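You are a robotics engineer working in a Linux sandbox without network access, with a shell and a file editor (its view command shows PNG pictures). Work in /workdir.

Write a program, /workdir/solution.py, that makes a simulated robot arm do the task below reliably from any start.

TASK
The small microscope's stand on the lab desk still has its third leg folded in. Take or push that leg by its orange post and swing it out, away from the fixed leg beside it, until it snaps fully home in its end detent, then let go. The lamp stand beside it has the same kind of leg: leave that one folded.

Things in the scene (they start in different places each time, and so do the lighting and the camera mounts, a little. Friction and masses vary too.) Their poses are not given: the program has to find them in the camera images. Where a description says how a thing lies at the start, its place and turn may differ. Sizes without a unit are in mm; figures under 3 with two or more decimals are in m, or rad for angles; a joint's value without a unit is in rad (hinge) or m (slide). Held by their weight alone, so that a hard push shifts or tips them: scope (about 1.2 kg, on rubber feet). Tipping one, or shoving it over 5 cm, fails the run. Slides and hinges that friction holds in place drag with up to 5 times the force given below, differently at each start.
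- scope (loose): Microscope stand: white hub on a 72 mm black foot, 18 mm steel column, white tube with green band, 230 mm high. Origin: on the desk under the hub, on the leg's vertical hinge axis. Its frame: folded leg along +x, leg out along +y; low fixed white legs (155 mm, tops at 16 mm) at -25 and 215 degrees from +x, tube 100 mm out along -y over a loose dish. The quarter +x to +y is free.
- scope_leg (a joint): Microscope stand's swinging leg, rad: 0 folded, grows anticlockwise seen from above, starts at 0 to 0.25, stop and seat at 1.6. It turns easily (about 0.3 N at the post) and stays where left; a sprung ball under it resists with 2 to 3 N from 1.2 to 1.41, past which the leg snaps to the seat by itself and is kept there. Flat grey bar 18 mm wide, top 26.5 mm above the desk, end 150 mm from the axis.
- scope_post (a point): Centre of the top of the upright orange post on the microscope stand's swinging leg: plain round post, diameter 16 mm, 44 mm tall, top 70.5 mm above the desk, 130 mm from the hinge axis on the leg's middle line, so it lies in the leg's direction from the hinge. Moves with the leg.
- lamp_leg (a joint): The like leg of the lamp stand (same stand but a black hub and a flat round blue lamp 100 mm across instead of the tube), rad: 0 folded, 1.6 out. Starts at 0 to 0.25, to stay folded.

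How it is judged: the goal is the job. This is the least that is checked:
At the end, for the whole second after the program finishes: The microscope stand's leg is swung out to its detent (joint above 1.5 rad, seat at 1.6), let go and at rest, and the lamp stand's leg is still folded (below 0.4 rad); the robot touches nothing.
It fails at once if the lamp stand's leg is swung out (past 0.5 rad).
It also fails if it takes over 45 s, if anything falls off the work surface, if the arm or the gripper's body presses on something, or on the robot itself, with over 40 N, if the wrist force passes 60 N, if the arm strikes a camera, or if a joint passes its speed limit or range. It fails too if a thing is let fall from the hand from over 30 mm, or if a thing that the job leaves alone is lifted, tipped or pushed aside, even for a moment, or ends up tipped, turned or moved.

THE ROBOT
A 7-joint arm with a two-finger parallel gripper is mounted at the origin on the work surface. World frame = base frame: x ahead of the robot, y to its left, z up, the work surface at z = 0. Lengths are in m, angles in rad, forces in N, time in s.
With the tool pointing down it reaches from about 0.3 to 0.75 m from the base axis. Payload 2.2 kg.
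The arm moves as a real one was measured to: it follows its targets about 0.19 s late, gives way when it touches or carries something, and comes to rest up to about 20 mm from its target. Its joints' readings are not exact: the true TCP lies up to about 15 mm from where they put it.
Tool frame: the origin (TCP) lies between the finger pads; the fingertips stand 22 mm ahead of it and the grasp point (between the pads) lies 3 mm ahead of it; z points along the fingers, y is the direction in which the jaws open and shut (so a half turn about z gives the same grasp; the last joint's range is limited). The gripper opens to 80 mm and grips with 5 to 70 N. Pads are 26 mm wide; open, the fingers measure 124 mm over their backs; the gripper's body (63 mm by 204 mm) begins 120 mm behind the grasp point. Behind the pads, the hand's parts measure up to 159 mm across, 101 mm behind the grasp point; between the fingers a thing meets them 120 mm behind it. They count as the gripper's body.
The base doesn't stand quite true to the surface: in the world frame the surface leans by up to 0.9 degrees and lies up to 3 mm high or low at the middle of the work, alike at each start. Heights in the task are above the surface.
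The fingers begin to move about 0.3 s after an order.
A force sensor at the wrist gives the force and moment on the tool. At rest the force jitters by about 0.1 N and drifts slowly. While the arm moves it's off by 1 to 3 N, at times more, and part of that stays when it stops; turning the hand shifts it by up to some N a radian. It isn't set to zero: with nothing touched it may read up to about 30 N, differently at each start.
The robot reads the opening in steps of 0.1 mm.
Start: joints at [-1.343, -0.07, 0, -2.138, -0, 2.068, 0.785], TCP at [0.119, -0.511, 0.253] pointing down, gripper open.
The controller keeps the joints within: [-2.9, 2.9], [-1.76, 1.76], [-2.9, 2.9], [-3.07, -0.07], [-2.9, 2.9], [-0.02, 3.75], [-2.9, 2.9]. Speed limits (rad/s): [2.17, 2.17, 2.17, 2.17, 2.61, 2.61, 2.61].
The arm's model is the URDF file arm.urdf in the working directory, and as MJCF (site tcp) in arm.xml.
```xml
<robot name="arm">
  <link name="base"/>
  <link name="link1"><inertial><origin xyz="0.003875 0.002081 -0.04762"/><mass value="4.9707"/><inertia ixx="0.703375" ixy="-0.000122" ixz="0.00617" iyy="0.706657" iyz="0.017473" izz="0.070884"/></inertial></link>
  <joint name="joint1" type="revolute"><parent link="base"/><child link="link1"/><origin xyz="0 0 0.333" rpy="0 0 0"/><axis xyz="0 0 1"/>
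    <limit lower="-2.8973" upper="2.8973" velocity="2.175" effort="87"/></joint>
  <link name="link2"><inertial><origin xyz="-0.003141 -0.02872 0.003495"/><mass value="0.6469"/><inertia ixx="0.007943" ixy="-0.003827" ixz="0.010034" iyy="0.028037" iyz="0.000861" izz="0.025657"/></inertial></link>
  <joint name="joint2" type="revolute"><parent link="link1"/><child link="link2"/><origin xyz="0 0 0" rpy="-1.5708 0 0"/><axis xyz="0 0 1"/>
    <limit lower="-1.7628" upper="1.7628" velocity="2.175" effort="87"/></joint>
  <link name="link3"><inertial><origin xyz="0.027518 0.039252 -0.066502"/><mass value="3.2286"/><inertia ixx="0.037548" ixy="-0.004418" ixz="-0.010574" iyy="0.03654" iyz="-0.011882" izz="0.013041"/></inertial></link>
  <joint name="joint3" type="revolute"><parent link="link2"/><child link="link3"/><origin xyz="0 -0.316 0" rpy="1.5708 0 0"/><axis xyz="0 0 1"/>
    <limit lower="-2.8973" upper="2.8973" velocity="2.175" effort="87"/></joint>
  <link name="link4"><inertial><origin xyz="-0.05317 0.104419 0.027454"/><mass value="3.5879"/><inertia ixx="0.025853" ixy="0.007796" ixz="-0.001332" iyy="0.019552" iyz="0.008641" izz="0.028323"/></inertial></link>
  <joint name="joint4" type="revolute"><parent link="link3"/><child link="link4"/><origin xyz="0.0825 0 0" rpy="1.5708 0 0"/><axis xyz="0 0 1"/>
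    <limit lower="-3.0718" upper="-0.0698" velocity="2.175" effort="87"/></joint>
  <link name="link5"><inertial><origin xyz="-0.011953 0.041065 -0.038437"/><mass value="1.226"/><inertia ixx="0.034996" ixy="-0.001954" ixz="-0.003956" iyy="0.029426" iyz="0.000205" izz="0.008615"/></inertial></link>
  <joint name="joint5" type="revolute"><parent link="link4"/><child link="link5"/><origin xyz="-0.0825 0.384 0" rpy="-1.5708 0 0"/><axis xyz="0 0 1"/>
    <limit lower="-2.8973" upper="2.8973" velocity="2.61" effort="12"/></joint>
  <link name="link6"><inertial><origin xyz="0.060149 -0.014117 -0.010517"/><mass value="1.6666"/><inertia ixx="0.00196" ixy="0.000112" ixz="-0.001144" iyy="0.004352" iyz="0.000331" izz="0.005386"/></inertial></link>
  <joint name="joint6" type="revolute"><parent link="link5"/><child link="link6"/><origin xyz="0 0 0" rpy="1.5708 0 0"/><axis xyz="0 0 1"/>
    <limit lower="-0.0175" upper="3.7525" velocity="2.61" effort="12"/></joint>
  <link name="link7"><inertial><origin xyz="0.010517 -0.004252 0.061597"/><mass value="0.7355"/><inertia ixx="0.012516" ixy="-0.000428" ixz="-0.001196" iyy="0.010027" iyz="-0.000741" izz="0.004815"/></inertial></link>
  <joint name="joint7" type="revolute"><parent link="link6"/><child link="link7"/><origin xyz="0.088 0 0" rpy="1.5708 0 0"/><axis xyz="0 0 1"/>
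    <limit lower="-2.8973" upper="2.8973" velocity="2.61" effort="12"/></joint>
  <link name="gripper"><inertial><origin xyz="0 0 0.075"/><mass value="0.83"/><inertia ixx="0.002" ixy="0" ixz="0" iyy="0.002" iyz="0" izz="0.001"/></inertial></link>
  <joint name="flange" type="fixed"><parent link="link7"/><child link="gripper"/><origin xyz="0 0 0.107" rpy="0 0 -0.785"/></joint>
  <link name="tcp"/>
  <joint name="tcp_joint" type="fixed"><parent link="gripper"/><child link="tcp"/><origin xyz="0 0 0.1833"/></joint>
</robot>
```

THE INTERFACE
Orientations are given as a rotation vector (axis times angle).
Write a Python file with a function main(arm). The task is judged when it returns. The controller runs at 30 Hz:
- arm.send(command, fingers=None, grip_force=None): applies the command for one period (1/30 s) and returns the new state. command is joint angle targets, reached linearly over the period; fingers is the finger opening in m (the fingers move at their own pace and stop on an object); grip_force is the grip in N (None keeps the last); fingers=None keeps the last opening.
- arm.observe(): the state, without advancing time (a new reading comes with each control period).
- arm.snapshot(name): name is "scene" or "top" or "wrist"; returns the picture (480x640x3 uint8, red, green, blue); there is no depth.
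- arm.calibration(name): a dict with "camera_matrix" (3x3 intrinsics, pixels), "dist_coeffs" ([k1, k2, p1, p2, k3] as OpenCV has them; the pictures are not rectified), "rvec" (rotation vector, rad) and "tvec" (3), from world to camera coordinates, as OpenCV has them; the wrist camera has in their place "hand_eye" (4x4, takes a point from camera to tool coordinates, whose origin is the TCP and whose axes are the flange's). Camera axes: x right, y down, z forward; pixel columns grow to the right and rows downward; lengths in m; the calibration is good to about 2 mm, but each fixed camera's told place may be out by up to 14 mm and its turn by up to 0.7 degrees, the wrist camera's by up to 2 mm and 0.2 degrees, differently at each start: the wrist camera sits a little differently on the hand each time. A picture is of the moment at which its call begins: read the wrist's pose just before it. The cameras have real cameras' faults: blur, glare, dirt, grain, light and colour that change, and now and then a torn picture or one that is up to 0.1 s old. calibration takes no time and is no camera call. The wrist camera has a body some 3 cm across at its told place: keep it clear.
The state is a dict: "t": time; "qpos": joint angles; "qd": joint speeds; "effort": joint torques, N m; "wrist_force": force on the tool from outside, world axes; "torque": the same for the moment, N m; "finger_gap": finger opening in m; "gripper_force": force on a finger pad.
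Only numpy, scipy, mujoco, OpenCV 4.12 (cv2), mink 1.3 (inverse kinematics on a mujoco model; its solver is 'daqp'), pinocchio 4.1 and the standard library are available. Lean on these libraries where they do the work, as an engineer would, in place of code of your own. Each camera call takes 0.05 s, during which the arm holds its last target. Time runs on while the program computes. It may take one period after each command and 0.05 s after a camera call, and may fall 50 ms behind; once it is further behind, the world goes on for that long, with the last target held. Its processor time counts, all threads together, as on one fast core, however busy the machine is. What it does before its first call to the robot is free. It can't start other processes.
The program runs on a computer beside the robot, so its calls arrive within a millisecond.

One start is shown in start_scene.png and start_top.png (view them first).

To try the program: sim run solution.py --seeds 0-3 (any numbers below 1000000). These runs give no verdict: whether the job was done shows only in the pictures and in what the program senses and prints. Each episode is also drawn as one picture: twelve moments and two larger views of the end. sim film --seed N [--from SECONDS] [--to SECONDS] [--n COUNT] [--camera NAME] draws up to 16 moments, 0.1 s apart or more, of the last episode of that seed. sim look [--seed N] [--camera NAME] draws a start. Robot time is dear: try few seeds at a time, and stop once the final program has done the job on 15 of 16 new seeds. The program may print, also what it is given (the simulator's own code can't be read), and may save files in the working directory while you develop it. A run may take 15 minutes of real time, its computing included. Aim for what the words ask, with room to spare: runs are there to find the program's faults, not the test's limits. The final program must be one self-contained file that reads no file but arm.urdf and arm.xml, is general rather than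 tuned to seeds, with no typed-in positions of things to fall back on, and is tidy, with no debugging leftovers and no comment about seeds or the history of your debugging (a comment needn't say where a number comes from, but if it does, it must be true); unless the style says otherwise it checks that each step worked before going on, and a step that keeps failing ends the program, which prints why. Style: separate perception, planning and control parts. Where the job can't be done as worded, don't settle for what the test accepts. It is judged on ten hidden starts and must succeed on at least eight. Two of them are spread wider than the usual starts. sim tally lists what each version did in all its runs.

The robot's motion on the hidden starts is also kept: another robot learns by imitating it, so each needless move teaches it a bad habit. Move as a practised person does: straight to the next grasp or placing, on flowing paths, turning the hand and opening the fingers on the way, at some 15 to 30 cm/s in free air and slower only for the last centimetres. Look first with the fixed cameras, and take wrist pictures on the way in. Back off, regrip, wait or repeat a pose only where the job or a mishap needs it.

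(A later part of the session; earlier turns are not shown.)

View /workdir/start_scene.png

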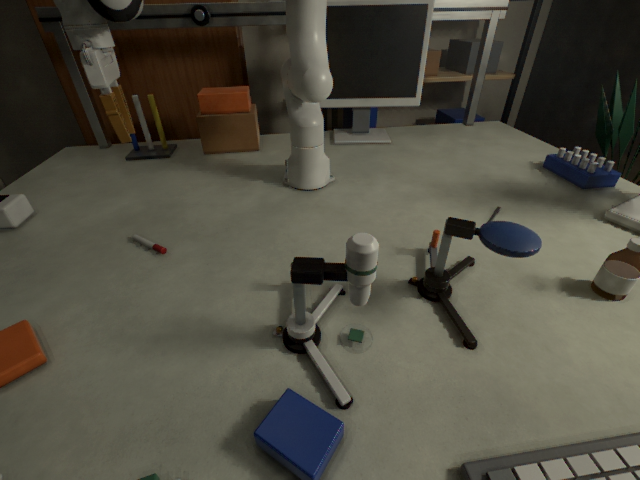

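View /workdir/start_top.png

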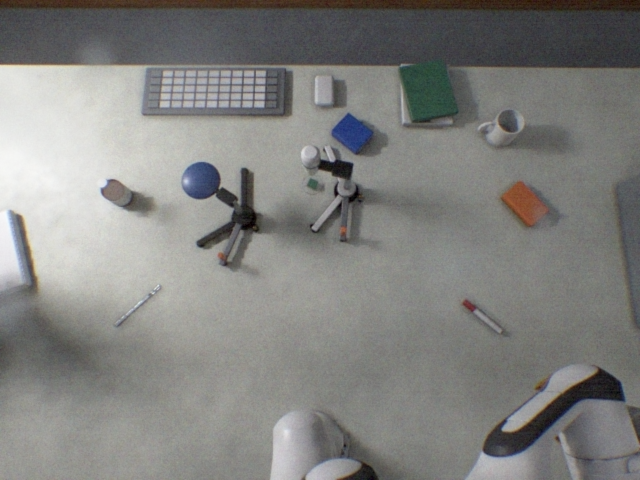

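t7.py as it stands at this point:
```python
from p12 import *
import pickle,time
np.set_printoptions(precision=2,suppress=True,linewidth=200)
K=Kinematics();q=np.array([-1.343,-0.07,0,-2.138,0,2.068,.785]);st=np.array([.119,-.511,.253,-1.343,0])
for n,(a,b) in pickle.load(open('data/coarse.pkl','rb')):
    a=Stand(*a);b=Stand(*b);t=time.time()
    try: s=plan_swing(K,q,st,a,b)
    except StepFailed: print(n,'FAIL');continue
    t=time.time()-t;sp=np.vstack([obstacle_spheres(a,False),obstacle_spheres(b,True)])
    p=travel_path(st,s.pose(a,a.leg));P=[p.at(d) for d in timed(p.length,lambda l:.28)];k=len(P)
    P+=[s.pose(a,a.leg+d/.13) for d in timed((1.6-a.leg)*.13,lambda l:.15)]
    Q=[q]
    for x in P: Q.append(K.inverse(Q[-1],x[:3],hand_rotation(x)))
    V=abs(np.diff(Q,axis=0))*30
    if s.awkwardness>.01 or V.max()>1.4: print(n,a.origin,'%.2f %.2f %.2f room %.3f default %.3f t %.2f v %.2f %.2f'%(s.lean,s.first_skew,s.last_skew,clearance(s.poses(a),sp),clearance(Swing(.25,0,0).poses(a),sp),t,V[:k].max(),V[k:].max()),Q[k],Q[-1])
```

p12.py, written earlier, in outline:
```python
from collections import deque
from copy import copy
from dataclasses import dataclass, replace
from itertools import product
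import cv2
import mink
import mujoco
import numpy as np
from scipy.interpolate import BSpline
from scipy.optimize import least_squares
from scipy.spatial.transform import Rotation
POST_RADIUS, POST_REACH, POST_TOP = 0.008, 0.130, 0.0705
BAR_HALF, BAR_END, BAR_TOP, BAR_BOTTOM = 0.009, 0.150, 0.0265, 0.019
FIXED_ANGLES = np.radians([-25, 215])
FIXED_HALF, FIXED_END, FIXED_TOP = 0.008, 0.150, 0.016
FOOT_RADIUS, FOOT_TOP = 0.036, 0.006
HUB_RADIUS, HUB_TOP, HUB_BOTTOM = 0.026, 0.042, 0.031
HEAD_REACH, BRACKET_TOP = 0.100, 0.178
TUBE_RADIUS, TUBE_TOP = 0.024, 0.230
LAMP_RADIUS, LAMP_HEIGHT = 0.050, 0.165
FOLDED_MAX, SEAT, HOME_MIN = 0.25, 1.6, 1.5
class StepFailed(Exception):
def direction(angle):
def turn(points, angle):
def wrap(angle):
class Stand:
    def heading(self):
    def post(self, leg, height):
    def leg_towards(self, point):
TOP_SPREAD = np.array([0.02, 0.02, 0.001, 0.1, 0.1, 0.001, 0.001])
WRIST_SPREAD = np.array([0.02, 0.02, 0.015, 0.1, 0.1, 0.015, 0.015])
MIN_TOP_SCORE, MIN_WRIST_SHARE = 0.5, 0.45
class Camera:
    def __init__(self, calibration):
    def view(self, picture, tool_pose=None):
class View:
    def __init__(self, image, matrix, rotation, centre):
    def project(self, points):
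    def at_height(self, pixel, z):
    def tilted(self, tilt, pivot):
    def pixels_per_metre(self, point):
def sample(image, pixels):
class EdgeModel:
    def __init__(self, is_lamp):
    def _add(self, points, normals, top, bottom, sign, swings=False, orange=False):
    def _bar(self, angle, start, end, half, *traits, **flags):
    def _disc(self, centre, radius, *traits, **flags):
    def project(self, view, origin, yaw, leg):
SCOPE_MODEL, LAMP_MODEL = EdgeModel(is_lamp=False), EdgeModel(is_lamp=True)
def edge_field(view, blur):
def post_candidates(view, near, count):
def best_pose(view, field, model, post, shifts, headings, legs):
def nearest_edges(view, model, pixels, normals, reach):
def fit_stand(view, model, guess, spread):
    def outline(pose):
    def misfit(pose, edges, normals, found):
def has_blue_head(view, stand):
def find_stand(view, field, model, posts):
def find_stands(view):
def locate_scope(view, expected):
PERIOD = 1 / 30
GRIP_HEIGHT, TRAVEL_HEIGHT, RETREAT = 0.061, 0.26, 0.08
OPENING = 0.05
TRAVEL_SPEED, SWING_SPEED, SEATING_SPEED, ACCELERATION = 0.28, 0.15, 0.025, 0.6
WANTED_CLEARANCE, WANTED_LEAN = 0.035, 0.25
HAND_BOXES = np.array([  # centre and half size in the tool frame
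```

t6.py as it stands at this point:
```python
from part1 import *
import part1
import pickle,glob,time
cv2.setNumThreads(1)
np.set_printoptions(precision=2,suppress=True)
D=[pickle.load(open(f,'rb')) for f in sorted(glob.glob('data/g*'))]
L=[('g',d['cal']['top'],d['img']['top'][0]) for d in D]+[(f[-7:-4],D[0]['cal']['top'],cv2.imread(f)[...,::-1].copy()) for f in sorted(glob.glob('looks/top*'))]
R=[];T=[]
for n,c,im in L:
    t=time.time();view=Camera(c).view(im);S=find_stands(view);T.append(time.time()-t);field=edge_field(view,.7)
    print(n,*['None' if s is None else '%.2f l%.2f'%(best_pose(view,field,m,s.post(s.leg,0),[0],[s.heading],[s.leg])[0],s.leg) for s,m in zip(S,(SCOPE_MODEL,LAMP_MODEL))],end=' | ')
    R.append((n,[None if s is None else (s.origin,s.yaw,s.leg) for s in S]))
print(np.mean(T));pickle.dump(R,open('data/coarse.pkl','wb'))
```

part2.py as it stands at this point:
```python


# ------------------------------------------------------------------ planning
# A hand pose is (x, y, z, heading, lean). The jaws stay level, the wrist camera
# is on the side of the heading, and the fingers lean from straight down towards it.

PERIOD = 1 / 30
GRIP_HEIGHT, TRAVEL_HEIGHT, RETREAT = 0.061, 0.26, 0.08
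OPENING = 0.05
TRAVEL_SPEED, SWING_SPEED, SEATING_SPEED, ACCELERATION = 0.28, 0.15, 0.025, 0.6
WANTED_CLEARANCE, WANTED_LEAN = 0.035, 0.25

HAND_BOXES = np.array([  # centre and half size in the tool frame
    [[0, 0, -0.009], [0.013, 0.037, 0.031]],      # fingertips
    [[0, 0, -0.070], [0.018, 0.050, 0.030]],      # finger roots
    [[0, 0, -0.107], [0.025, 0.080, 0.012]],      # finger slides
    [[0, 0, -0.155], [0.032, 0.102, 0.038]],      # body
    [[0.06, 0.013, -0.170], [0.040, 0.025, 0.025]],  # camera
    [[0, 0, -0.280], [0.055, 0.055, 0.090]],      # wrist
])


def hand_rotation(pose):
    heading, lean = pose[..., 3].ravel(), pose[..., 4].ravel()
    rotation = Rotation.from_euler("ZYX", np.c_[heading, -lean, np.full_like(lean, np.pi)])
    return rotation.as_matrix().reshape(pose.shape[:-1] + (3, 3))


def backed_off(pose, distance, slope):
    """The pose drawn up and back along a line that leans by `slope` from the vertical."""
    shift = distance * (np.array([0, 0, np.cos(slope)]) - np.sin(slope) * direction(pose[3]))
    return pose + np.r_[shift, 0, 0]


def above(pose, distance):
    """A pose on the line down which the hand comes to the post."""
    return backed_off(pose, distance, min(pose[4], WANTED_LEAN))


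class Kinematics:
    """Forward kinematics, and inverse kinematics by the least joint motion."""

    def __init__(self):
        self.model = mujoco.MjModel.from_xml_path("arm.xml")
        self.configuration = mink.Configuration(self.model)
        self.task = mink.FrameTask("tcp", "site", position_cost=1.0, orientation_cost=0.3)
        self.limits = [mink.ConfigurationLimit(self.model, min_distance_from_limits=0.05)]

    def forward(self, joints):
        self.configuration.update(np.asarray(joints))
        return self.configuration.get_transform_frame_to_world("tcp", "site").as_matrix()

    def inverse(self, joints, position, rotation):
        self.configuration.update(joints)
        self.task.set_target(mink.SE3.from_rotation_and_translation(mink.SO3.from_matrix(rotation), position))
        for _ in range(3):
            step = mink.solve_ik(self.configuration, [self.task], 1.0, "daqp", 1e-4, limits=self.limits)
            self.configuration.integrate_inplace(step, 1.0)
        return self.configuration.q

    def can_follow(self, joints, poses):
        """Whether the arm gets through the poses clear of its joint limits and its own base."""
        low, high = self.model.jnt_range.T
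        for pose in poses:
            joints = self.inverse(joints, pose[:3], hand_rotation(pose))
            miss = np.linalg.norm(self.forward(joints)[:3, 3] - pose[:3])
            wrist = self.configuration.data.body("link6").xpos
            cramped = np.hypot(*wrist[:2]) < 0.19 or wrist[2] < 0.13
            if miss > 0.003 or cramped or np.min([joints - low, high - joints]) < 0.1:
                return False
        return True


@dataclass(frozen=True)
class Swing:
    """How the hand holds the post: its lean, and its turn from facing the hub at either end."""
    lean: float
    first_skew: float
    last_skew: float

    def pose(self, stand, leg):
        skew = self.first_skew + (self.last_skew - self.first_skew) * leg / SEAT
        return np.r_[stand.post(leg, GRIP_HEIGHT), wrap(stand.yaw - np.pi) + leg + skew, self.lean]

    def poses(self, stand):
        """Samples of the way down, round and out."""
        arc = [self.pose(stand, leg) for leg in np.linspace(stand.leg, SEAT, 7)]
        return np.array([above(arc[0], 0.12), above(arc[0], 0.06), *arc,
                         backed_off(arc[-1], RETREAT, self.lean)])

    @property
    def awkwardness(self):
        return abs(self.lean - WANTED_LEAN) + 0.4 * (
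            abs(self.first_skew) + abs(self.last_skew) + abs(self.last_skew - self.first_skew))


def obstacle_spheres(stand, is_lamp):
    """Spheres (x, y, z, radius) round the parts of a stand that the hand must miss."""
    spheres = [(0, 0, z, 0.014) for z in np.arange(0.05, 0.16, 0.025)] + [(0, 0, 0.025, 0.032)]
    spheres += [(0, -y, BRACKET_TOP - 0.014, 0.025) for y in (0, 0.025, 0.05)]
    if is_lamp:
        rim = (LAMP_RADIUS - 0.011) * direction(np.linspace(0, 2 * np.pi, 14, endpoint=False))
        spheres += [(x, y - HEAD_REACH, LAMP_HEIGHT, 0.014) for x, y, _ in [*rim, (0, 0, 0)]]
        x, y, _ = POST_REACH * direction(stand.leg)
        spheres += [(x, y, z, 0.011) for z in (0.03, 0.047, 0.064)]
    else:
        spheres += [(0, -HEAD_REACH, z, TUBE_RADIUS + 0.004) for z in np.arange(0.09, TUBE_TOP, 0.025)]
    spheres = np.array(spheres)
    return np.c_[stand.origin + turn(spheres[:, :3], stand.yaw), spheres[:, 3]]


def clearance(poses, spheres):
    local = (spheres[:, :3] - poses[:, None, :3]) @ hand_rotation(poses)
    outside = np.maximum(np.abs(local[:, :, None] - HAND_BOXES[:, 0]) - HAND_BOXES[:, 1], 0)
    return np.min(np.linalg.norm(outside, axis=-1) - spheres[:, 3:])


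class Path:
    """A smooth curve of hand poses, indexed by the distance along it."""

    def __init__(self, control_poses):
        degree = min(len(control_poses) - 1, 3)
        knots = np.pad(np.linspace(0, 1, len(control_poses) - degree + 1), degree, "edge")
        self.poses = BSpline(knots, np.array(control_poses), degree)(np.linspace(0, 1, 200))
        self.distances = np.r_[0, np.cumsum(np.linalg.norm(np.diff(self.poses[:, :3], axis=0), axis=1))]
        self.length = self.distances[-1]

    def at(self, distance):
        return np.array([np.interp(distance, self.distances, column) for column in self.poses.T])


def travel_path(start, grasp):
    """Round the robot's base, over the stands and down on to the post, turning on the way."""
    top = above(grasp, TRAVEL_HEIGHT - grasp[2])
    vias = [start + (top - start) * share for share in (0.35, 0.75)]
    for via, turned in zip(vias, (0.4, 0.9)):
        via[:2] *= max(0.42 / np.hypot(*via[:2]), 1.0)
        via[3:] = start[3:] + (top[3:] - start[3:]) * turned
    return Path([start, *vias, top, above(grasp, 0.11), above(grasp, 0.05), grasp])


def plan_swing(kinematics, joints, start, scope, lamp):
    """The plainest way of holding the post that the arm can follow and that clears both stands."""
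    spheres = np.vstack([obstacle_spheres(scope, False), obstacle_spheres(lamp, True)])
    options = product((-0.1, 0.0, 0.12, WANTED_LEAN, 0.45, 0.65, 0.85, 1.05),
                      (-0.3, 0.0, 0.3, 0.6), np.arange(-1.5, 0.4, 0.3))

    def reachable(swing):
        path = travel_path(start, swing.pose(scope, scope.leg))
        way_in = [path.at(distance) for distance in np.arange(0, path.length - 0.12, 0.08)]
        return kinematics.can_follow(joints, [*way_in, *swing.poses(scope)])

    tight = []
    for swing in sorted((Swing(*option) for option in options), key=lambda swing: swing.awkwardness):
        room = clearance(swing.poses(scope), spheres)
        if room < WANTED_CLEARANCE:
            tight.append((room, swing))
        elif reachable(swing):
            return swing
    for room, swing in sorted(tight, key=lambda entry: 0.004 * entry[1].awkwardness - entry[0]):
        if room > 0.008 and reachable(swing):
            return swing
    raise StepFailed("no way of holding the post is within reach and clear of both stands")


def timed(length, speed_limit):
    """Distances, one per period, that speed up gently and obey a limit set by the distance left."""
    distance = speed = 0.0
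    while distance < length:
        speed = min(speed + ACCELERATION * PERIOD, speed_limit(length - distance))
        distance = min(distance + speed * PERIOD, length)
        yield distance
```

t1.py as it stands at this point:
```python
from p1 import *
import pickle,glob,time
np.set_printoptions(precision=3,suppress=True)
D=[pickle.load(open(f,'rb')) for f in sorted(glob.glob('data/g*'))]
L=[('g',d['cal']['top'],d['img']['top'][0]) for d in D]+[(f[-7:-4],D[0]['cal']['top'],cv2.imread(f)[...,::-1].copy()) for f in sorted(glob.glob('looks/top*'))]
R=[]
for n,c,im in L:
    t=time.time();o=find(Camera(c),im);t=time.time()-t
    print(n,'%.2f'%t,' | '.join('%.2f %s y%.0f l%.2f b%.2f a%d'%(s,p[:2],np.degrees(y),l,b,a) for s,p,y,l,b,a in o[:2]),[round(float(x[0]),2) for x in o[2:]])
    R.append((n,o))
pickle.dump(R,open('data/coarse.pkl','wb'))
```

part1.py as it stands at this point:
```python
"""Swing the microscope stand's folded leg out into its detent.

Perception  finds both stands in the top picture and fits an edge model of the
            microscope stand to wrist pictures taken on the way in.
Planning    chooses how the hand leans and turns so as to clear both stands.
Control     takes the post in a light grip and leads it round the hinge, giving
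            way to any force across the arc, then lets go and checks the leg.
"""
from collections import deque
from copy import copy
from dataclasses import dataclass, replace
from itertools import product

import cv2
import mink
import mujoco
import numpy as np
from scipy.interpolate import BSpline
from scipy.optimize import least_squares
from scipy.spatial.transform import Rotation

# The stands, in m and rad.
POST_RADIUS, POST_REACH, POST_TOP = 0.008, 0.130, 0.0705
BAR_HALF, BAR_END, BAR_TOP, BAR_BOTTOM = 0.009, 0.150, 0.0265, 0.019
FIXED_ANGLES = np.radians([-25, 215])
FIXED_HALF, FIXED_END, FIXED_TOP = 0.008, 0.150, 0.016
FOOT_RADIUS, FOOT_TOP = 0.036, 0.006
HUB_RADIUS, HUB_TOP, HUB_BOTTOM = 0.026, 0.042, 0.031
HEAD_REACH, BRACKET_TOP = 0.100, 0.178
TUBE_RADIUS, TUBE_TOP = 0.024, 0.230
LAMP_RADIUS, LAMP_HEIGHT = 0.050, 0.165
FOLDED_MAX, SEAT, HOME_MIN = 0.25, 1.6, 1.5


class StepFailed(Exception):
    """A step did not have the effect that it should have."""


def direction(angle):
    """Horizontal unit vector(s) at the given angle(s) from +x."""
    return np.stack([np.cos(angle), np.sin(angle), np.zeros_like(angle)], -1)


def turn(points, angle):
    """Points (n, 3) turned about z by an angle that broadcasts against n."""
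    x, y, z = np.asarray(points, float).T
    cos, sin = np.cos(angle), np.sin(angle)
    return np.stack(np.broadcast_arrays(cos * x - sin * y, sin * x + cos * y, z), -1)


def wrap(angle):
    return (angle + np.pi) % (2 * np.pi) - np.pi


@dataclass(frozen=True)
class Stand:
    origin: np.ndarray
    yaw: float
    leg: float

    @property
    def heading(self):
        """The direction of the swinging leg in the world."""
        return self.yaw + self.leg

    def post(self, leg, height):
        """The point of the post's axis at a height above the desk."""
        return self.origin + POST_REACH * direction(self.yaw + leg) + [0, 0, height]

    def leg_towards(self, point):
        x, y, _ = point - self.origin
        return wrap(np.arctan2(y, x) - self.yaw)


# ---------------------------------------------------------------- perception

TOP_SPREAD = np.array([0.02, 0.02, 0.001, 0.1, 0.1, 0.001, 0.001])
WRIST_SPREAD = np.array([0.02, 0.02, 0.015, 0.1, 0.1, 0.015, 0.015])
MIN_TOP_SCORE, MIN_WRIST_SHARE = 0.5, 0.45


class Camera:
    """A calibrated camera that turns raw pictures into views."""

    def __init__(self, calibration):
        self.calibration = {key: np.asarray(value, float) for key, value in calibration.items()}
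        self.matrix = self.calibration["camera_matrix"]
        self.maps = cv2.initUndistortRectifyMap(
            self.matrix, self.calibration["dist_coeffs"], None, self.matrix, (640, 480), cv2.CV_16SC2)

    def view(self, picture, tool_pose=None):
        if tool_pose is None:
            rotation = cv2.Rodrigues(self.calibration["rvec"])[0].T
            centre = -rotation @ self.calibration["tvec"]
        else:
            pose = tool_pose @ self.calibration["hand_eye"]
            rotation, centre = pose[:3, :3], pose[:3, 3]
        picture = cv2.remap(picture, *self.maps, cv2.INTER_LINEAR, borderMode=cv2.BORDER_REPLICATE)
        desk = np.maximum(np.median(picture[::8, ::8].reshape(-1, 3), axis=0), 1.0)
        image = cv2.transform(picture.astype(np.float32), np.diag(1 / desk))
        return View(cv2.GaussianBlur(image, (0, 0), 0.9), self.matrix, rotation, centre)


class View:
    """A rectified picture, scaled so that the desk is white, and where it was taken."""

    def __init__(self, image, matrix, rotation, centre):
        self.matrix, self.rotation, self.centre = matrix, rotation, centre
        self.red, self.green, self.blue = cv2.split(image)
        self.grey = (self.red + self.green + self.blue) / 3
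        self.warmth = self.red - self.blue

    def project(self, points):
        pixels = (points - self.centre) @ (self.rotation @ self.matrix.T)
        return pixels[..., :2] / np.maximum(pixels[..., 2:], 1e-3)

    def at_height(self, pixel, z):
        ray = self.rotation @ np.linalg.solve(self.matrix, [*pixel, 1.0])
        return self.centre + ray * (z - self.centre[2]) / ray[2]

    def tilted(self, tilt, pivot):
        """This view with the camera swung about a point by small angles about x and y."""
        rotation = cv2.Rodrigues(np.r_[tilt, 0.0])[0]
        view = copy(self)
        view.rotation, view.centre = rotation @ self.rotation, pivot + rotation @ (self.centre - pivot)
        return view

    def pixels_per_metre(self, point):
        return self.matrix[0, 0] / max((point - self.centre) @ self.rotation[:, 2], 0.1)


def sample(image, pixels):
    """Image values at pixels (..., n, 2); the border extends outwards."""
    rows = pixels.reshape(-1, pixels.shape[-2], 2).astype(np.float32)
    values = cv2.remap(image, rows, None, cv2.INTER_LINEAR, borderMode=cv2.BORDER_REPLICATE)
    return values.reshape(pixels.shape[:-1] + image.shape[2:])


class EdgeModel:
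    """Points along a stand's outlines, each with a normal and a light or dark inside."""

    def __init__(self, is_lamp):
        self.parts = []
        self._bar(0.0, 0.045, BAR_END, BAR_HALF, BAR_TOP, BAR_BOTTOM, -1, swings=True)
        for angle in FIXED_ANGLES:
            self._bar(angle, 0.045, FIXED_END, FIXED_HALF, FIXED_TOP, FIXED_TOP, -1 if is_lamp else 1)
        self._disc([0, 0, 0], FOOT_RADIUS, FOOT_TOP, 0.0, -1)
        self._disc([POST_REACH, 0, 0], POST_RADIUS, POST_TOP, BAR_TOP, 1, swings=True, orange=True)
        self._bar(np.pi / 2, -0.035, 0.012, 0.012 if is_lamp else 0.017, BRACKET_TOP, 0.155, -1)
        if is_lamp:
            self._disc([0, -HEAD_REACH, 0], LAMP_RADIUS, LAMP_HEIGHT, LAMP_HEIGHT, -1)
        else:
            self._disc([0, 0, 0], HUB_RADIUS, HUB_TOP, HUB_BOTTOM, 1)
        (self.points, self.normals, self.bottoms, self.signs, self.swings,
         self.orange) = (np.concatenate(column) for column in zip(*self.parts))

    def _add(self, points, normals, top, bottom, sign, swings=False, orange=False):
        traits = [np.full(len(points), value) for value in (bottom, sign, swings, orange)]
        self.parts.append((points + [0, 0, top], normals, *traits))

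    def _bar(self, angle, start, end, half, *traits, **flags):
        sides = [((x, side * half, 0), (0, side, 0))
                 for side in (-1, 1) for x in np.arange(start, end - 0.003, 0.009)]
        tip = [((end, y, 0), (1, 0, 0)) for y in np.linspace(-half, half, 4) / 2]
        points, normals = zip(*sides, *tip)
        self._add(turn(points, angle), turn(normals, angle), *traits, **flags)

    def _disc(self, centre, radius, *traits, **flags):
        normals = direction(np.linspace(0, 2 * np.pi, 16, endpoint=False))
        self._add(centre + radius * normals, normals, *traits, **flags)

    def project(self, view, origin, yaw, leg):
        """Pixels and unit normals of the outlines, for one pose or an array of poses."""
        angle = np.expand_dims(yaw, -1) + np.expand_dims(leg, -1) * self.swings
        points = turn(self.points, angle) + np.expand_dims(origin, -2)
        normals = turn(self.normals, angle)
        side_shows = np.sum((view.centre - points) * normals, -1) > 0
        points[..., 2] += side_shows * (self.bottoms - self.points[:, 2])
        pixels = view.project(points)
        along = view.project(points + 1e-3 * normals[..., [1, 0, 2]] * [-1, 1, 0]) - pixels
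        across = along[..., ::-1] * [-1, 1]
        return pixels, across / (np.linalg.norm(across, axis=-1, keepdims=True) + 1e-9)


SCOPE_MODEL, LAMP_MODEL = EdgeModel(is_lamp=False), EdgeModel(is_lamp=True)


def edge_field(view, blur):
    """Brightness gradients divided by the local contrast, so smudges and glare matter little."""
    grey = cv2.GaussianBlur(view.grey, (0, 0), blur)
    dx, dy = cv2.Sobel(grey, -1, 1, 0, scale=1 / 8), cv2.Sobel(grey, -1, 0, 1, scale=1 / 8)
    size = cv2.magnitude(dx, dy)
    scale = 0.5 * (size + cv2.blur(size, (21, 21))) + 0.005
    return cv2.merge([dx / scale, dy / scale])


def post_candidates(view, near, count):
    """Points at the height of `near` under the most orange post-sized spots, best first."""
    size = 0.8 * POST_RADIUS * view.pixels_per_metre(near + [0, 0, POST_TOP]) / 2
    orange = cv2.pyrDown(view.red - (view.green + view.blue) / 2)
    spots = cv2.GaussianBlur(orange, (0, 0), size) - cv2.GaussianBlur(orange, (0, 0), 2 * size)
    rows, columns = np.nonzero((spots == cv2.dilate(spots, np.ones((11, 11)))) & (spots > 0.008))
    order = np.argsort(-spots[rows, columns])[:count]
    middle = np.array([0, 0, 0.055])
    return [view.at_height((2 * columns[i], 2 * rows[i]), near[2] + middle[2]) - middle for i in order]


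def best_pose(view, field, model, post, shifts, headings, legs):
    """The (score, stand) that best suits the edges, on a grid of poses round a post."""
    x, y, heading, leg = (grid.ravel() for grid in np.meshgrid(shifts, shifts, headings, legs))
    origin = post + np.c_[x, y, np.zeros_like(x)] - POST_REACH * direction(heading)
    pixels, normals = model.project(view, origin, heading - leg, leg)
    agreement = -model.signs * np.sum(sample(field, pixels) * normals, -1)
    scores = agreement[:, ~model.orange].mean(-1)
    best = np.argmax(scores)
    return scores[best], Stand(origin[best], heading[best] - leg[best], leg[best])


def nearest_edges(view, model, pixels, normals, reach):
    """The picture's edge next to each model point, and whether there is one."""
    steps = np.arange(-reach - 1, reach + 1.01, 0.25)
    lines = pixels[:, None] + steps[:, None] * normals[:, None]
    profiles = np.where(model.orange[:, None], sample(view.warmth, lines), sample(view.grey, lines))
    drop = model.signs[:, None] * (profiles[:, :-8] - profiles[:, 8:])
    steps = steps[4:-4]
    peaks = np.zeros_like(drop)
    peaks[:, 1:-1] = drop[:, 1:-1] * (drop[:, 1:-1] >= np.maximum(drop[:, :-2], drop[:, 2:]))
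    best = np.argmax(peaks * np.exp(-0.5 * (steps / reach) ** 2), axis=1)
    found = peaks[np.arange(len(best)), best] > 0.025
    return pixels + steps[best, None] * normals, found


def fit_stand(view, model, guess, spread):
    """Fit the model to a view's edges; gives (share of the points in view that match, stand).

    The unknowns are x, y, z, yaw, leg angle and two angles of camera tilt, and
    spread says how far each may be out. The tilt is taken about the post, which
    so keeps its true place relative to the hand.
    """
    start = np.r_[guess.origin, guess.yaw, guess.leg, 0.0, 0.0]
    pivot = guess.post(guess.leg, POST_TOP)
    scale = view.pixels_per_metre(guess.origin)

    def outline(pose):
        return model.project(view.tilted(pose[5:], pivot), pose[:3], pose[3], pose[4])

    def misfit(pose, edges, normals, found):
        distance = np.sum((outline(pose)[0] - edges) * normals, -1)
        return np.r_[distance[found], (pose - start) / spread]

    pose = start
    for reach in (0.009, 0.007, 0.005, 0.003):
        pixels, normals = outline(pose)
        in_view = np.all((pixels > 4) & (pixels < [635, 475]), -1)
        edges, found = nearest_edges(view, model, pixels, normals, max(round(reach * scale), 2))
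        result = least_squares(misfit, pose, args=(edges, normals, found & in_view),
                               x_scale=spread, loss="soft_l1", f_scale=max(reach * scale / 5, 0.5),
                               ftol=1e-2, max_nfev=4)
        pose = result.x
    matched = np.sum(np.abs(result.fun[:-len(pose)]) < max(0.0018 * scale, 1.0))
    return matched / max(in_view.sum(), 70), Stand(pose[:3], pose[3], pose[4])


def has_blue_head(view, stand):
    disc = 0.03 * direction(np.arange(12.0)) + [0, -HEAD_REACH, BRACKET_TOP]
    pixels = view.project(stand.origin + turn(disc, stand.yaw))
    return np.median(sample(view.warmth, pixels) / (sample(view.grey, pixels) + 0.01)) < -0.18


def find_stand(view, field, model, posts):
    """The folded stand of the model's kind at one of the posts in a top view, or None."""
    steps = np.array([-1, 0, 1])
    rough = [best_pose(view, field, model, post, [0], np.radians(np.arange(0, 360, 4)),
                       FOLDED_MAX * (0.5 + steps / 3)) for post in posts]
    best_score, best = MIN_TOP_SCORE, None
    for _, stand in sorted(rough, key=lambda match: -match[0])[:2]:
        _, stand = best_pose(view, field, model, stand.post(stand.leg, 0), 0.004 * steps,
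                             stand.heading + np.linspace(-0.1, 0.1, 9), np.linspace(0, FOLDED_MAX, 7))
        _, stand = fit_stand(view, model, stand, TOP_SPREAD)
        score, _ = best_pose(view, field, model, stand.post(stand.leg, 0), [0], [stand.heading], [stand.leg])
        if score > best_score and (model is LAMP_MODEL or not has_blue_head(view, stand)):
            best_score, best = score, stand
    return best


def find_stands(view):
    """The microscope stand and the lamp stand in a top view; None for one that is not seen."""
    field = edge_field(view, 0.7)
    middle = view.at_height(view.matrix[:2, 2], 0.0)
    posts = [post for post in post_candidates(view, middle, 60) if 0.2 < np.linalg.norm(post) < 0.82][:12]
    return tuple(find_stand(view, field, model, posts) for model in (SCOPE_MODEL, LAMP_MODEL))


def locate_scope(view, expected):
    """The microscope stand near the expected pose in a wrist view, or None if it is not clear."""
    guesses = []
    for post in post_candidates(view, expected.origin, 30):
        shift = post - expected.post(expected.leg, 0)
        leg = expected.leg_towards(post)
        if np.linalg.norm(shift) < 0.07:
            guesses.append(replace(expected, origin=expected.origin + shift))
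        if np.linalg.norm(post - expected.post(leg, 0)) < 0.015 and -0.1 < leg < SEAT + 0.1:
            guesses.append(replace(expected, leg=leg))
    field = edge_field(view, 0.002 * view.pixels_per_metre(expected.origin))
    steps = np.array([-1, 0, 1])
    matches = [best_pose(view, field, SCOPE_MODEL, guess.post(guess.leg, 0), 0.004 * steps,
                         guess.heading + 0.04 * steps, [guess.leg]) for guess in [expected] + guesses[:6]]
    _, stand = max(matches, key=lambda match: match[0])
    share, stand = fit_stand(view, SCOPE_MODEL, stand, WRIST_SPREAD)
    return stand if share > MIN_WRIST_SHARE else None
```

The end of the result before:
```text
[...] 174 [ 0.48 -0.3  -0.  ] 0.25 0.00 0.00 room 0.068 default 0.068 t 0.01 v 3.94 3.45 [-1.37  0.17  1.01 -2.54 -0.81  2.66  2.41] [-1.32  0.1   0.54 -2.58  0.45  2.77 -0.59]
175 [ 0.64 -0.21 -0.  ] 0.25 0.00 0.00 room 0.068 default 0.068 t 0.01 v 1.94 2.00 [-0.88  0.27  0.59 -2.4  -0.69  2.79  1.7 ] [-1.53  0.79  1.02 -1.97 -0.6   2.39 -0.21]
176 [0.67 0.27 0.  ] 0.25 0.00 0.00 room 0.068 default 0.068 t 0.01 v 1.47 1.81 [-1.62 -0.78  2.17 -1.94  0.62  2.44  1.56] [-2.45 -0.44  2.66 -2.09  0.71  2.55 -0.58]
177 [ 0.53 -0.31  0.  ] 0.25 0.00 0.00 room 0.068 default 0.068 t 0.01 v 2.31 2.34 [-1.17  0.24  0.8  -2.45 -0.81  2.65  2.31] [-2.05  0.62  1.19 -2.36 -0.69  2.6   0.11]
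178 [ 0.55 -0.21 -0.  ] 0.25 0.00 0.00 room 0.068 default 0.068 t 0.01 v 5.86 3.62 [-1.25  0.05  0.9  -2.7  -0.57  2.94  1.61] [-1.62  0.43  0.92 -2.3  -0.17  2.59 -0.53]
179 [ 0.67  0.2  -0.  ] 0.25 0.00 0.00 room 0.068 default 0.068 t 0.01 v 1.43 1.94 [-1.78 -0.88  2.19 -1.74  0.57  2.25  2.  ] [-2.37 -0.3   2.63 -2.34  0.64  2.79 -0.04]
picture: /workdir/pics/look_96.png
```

```bash
cd /workdir; python3 - <<'E'
s=open('part2.py').read()
s=s.replace("WANTED_CLEARANCE, WANTED_LEAN = 0.035, 0.25","WANTED_CLEARANCE, LEAST_CLEARANCE = 0.025, 0.008")
s=s.replace("min(pose[4], WANTED_LEAN)","min(pose[4], 0.3)").replace("abs(self.lean - WANTED_LEAN)","self.lean")
s=s.replace("(-0.1, 0.0, 0.12, WANTED_LEAN, 0.45, 0.65, 0.85, 1.05),\n                      ","np.arange(0, 1.3, 0.2), ")
s=s.replace("[[0.06, 0.013, -0.170], [0.040, 0.025, 0.025]]","[[0.06, 0.013, -0.167], [0.035, 0.020, 0.020]]")
s=s.replace("by the least joint motion","that keeps the elbow upright")
s=s.replace("        self.limits =","""        self.elbow = mink.PostureTask(self.model, cost=[0, 0, 0.05, 0, 0, 0, 0])
        self.elbow.set_target(np.zeros(7))
        self.limits =""").replace("""[self.task], 1.0, "daqp", 1e-4, limits""","""[self.task, self.elbow], 1.0, "daqp",
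                                 damping=2e-4, limits""")
s=s.replace("            joints = self.inverse(joints, pose","            before, joints = joints, self.inverse(joints, pose")
s=s.replace("            if miss > 0.003 or cramped or","            whirls = np.max(np.abs(joints - before)) > 0.6\n            if miss > 0.003 or cramped or whirls or")
s=s.replace("path.length - 0.12, 0.08","path.length - 0.12, 0.06").replace("gets through the poses clear","gets smoothly through the poses, clear")
open('part2.py','w').write(s)
E
cat part1.py part2.py > p12.py; sed -i 's/Swing(.25/Swing(0/; s/V.max()>1.4/V.max()>1.6/' t7.py; python3 t7.py
cat > t8.py <<'E'
from p12 import *
import pickle,p12
np.set_printoptions(precision=0,suppress=True,linewidth=200)
K=Kinematics();q=np.array([-1.343,-0.07,0,-2.138,0,2.068,.785]);st=np.array([.119,-.511,.253,-1.343,0])
for n,(a,b) in pickle.load(open('data/coarse.pkl','rb')):
  if n in('121','125'):
    a=Stand(*a);b=Stand(*b);print(a.origin*1e3,a.yaw,b.origin*1e3,b.yaw)
    sp=np.vstack([obstacle_spheres(a,False),obstacle_spheres(b,True)])
    for l in np.arange(0,1.3,.2):
      r=''
      for k in np.arange(-2.1,.7,.3):
        s=Swing(l,0,k);p=travel_path(st,s.pose(a,a.leg))
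        ok=K.can_follow(q,[*[p.at(d) for d in np.arange(0,p.length-.12,.06)],*s.poses(a)])
        r+='%4d%s'%(clearance(s.poses(a),sp)*1e3,' x'[not ok])
      print('%.1f'%l,r)
E
python3 t8.py
```

View /workdir/pics/look_96.png

```text
121 FAIL
125 FAIL
[657. 139.  -0.] 2.446183277020929 [495. -60.   0.] 2.461638510709163
0.0  -14  -25  -25  -20  -22  -14  -14  -14  -14  -14 
0.2  -14  -16  -25  -25  -22  -25  -19  -19  -14  -17x
0.4  -14  -14  -18  -25  -25  -25x -25x -25x -25x -25x
0.6  -14x  -9x -14x -17x -25x -25x -25x -25x -25x -25x
0.8  -14x  11x   3x  -6x -25x -25x -25x -25x -25x -25x
1.0   -2x  30x  24x  11x -14x -25x -25x -25x -25x -25x
1.2   20x  50x  31x  11x   2x -14x -25x -25x -25x -25x
[608. 129.   0.] 2.160234413879399 [594. 118.  -0.] 2.138681172576173
0.0  -11  -11  -11  -11  -11  -11  -11  -11  -11  -11 
0.2  -19  -11  -11  -11  -11  -11  -11  -11  -11  -11x
0.4  -24x -11x -11x -11  -11  -11x -11x -11x -11x -11x
0.6  -24x -11x -11x -11x -11x -11x -11x -11x -11x -11x
0.8  -19x -11x -11x -11x -11x -11x -11x -11x -11x -11x
1.0  -11x -11x -11x -11x -11x -11x -11x -11x -11x -11x
1.2  -11x -11x -11x -11x -11x -11x -11x -11x -11x -11x
```

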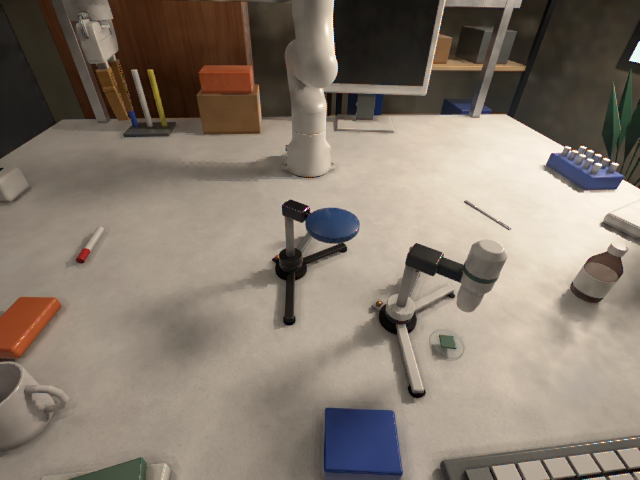

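```bash
cd /workdir; python3 - <<'E'
s=open('part1.py').read()
s=s.replace("    return tuple(find_stand(view, field, model, posts) for model in (SCOPE_MODEL, LAMP_MODEL))","""    scope = find_stand(view, field, SCOPE_MODEL, posts)
    if scope is not None:
        posts = [post for post in posts if np.linalg.norm(post - scope.origin) > POST_REACH + 0.015]
    return scope, find_stand(view, field, LAMP_MODEL, posts)""").replace("np.linalg.norm(post - scope.origin) > POST_REACH + 0.015","np.linalg.norm(post - scope.post(scope.leg, 0)) > 0.07")
open('part1.py','w').write(s)
E
python3 t6.py | tr '|' '\n' | awk '$2<0.6||$4<0.75'; cat part1.py part2.py > p12.py; cat >> t8.py <<'E'
    np.set_printoptions(precision=2)
    s=Swing(1,0,-1.6);p=travel_path(st,s.pose(a,a.leg));j=q
    for x in [*[p.at(d) for d in np.arange(0,p.length-.12,.06)],*s.poses(a)]:
        j=K.inverse(j,x[:3],hand_rotation(x));print(x,j,'%.4f'%np.linalg.norm(K.forward(j)[:3,3]-x[:3]),K.configuration.data.body('link6').xpos)
E
python3 t8.py
```

```text
 105 0.58 l0.07 0.93 l0.07 
 125 0.84 l0.21 0.68 l0.09 
 0.2858659239376293
[657. 139.  -0.] 2.446183277020929 [495. -60.   0.] 2.461638510709163
0.0  -14  -25  -25  -20  -22  -14  -14  -14  -14  -14 
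0.2  -14  -16  -25  -25  -22  -25  -19  -19  -14  -17x
0.4  -14  -14  -18  -25  -25  -25x -25x -25x -25x -25x
0.6  -14x  -9x -14x -17x -25x -25x -25x -25x -25x -25x
0.8  -14x  11x   3x  -6x -25x -25x -25x -25x -25x -25x
1.0   -2x  30x  24x  11x -14x -25x -25x -25x -25x -25x
1.2   20x  50x  31x  11x   2x -14x -25x -25x -25x -25x
[ 0.12 -0.51  0.25 -1.34  0.  ] [-1.34 -0.07  0.   -2.14 -0.    2.07  0.79] 0.0000 [ 0.1  -0.43  0.54]
[ 0.16 -0.46  0.25 -1.29  0.08] [-1.24 -0.24  0.   -2.34 -0.    2.19  0.83] 0.0000 [ 0.12 -0.36  0.53]
[ 0.19 -0.42  0.25 -1.23  0.17] [-1.13 -0.4   0.   -2.52 -0.02  2.29  0.9 ] 0.0000 [ 0.14 -0.29  0.52]
[ 0.23 -0.37  0.25 -1.18  0.25] [-1.   -0.55  0.   -2.68 -0.06  2.38  1.01] 0.0000 [ 0.15 -0.23  0.51]
[ 0.26 -0.32  0.25 -1.13  0.34] [-0.84 -0.69  0.   -2.81 -0.14  2.44  1.16] 0.0000 [ 0.15 -0.17  0.5 ]
[ 0.29 -0.26  0.25 -1.07  0.42] [-0.67 -0.81  0.   -2.91 -0.26  2.47  1.36] 0.0000 [ 0.16 -0.12  0.49]
[ 0.32 -0.21  0.25 -1.02  0.5 ] [-0.47 -0.9   0.   -2.98 -0.41  2.48  1.61] 0.0000 [ 0.16 -0.08  0.48]
[ 0.34 -0.16  0.25 -0.97  0.58] [-0.25 -0.93  0.   -3.01 -0.6   2.45  1.89] 0.0000 [ 0.17 -0.04  0.47]
[ 0.36 -0.1   0.25 -0.92  0.66] [-0.02 -0.89  0.   -2.99 -0.77  2.39  2.19] 0.0000 [ 0.18 -0.    0.47]
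[ 0.38 -0.04  0.25 -0.87  0.73] [ 0.21 -0.79  0.   -2.94 -0.92  2.31  2.45] 0.0000 [0.2  0.04 0.47]
[ 0.41  0.01  0.25 -0.82  0.8 ] [ 0.41 -0.64  0.   -2.85 -1.02  2.22  2.67] 0.0000 [0.21 0.09 0.47]
[ 0.43  0.07  0.25 -0.78  0.86] [ 0.57 -0.48  0.   -2.74 -1.08  2.14  2.82] 0.0000 [0.23 0.15 0.47]
[ 0.45  0.12  0.25 -0.75  0.92] [ 0.56 -0.33  0.11 -2.61 -1.06  2.11  2.85] 0.0052 [0.25 0.2  0.47]
[ 0.47  0.18  0.25 -0.72  0.96] [ 0.62 -0.16  0.12 -2.44 -1.07  2.06  2.85] 0.0109 [0.28 0.25 0.47]
[ 0.5   0.23  0.23 -0.7   0.99] [ 0.8   0.03 -0.02 -2.26 -1.08  2.02  2.85] 0.0152 [0.31 0.31 0.46]
[ 0.52  0.23  0.18 -0.7   1.  ] [ 0.98  0.19 -0.24 -2.17 -1.06  2.09  2.85] 0.0204 [0.34 0.32 0.41]
[ 0.54  0.22  0.12 -0.7   1.  ] [ 1.3   0.4  -0.63 -2.14 -0.95  2.27  2.85] 0.0241 [0.36 0.32 0.36]
[ 0.55  0.21  0.06 -0.7   1.  ] [ 1.68  0.86 -1.04 -2.2  -0.58  2.64  2.85] 0.0116 [0.35 0.31 0.27]
[ 0.53  0.18  0.06 -0.7   1.  ] [ 1.8   0.95 -1.12 -2.34 -0.5   2.78  2.85] 0.0067 [0.32 0.27 0.25]
[ 0.53  0.15  0.06 -0.7   1.  ] [ 1.83  0.99 -1.17 -2.43 -0.48  2.88  2.85] 0.0073 [0.31 0.24 0.25]
[ 0.53  0.12  0.06 -0.7   1.  ] [ 1.93  1.23 -1.14 -2.55  0.36  3.07  2.22] 0.0137 [0.28 0.2  0.2 ]
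[ 0.54  0.09  0.06 -0.7   1.  ] [ 1.65  1.01 -0.68 -2.38  1.98  3.23  0.68] 0.1654 [0.23 0.27 0.11]
[ 0.55  0.06  0.06 -0.7   1.  ] [ 1.24  0.88 -0.58 -2.19  1.76  3.7   0.53] 0.0025 [0.35 0.26 0.15]
[ 0.58  0.04  0.06 -0.7   1.  ] [ 1.14  0.88 -0.56 -2.18  1.65  3.7   0.56] 0.0020 [0.37 0.24 0.15]
[ 0.53  0.08  0.1  -0.7   1.  ] [ 1.41  0.79 -0.69 -2.25  1.94  3.7   0.36] 0.0050 [0.33 0.29 0.19]
[608.12 128.74   0.13] 2.160234413879399 [ 474.73 -118.76    0.18] 2.7194890963468095
0.0    3    1   -7  -14  -14  -14  -14  -14  -14   -7 
0.2   -9    1    7   -1  -14  -14  -14  -14  -14  -14x
0.4  -14x   1x  16x  17   -1  -14x -14x -24x -14x -14x
0.6  -14x   4x  32x  37x  17x  -2x -14x -25x -25x -20x
0.8  -14x  15x  51x  55x  37x  17x  -3x -25x -25x -25x
1.0   -2x  33x  59x  59x  56x  36x  15x -15x -25x -25x
1.2   20x  52x  59x  59x  55x  21x  17x   3x -16x -25x
[ 0.12 -0.51  0.25 -1.34  0.  ] [-1.34 -0.07  0.   -2.14 -0.    2.07  0.79] 0.0000 [ 0.1  -0.43  0.54]
[ 0.16 -0.46  0.25 -1.31  0.08] [-1.24 -0.24  0.   -2.34 -0.01  2.19  0.86] 0.0000 [ 0.12 -0.36  0.53]
[ 0.19 -0.42  0.25 -1.28  0.17] [-1.13 -0.4   0.   -2.52 -0.03  2.29  0.96] 0.0000 [ 0.14 -0.29  0.52]
[ 0.23 -0.37  0.25 -1.25  0.25] [-0.99 -0.55  0.   -2.68 -0.09  2.37  1.11] 0.0000 [ 0.15 -0.23  0.51]
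[ 0.26 -0.32  0.25 -1.22  0.33] [-0.83 -0.69  0.   -2.8  -0.19  2.42  1.3 ] 0.0000 [ 0.16 -0.17  0.5 ]
[ 0.29 -0.26  0.25 -1.19  0.42] [-0.64 -0.8   0.   -2.89 -0.33  2.43  1.55] 0.0000 [ 0.16 -0.12  0.49]
[ 0.31 -0.21  0.25 -1.16  0.5 ] [-0.42 -0.86  0.   -2.94 -0.49  2.4   1.84] 0.0000 [ 0.17 -0.08  0.49]
[ 0.34 -0.15  0.25 -1.14  0.57] [-0.18 -0.86  0.   -2.95 -0.65  2.32  2.14] 0.0000 [ 0.19 -0.03  0.49]
[ 0.36 -0.1   0.25 -1.11  0.65] [ 0.08 -0.79  0.   -2.91 -0.78  2.22  2.42] 0.0000 [0.2  0.02 0.49]
[ 0.38 -0.04  0.25 -1.08  0.72] [ 0.31 -0.67  0.   -2.83 -0.86  2.11  2.66] 0.0000 [0.22 0.07 0.49]
[ 0.4   0.02  0.25 -1.06  0.79] [ 0.5  -0.51  0.   -2.72 -0.91  2.01  2.84] 0.0000 [0.24 0.13 0.48]
[ 0.41  0.07  0.25 -1.03  0.85] [ 0.4  -0.37  0.21 -2.6  -0.84  2.    2.85] 0.0066 [0.26 0.19 0.49]
[ 0.43  0.13  0.25 -1.01  0.91] [ 0.36 -0.24  0.34 -2.45 -0.83  1.93  2.85] 0.0148 [0.27 0.24 0.49]
[ 0.45  0.19  0.25 -1.    0.95] [ 0.6  -0.05  0.18 -2.25 -0.86  1.82  2.85] 0.0223 [0.3  0.3  0.49]
[ 0.48  0.24  0.23 -0.99  0.99] [ 1.14  0.21 -0.32 -2.   -0.82  1.76  2.85] 0.0222 [0.33 0.38 0.47]
[ 0.49  0.25  0.18 -0.98  1.  ] [ 1.54  0.48 -0.77 -1.96 -0.64  1.94  2.85] 0.0175 [0.34 0.4  0.4 ]
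[ 0.5   0.25  0.18 -0.98  1.  ] [ 1.65  0.55 -0.89 -1.98 -0.57  1.99  2.85] 0.0118 [0.33 0.4  0.38]
[ 0.5   0.23  0.12 -0.98  1.  ] [ 1.7   0.74 -0.97 -2.04 -0.43  2.18  2.85] 0.0079 [0.33 0.38 0.32]
[ 0.51  0.22  0.06 -0.98  1.  ] [ 1.69  0.91 -0.97 -2.06 -0.32  2.32  2.85] 0.0052 [0.34 0.37 0.26]
[ 0.5   0.2   0.06 -0.98  1.  ] [ 1.77  0.91 -1.03 -2.18 -0.29  2.39  2.85] 0.0056 [0.32 0.34 0.25]
[ 0.48  0.17  0.06 -0.98  1.  ] [ 1.83  0.91 -1.08 -2.28 -0.27  2.46  2.85] 0.0062 [0.3  0.32 0.25]
[ 0.48  0.14  0.06 -0.98  1.  ] [ 1.86  0.92 -1.11 -2.37 -0.27  2.53  2.85] 0.0069 [0.3  0.29 0.25]
[ 0.48  0.11  0.06 -0.98  1.  ] [ 1.86  0.93 -1.14 -2.43 -0.29  2.61  2.85] 0.0075 [0.3  0.26 0.25]
[ 0.49  0.08  0.06 -0.98  1.  ] [ 1.82  0.95 -1.16 -2.47 -0.32  2.69  2.85] 0.0079 [0.31 0.23 0.25]
[ 0.5   0.05  0.06 -0.98  1.  ] [ 1.76  0.96 -1.17 -2.48 -0.36  2.76  2.85] 0.0079 [0.32 0.2  0.25]
[ 0.46  0.11  0.1  -0.98  1.  ] [ 1.97  0.83 -1.25 -2.48 -0.36  2.53  2.85] 0.0102 [0.28 0.26 0.29]
```

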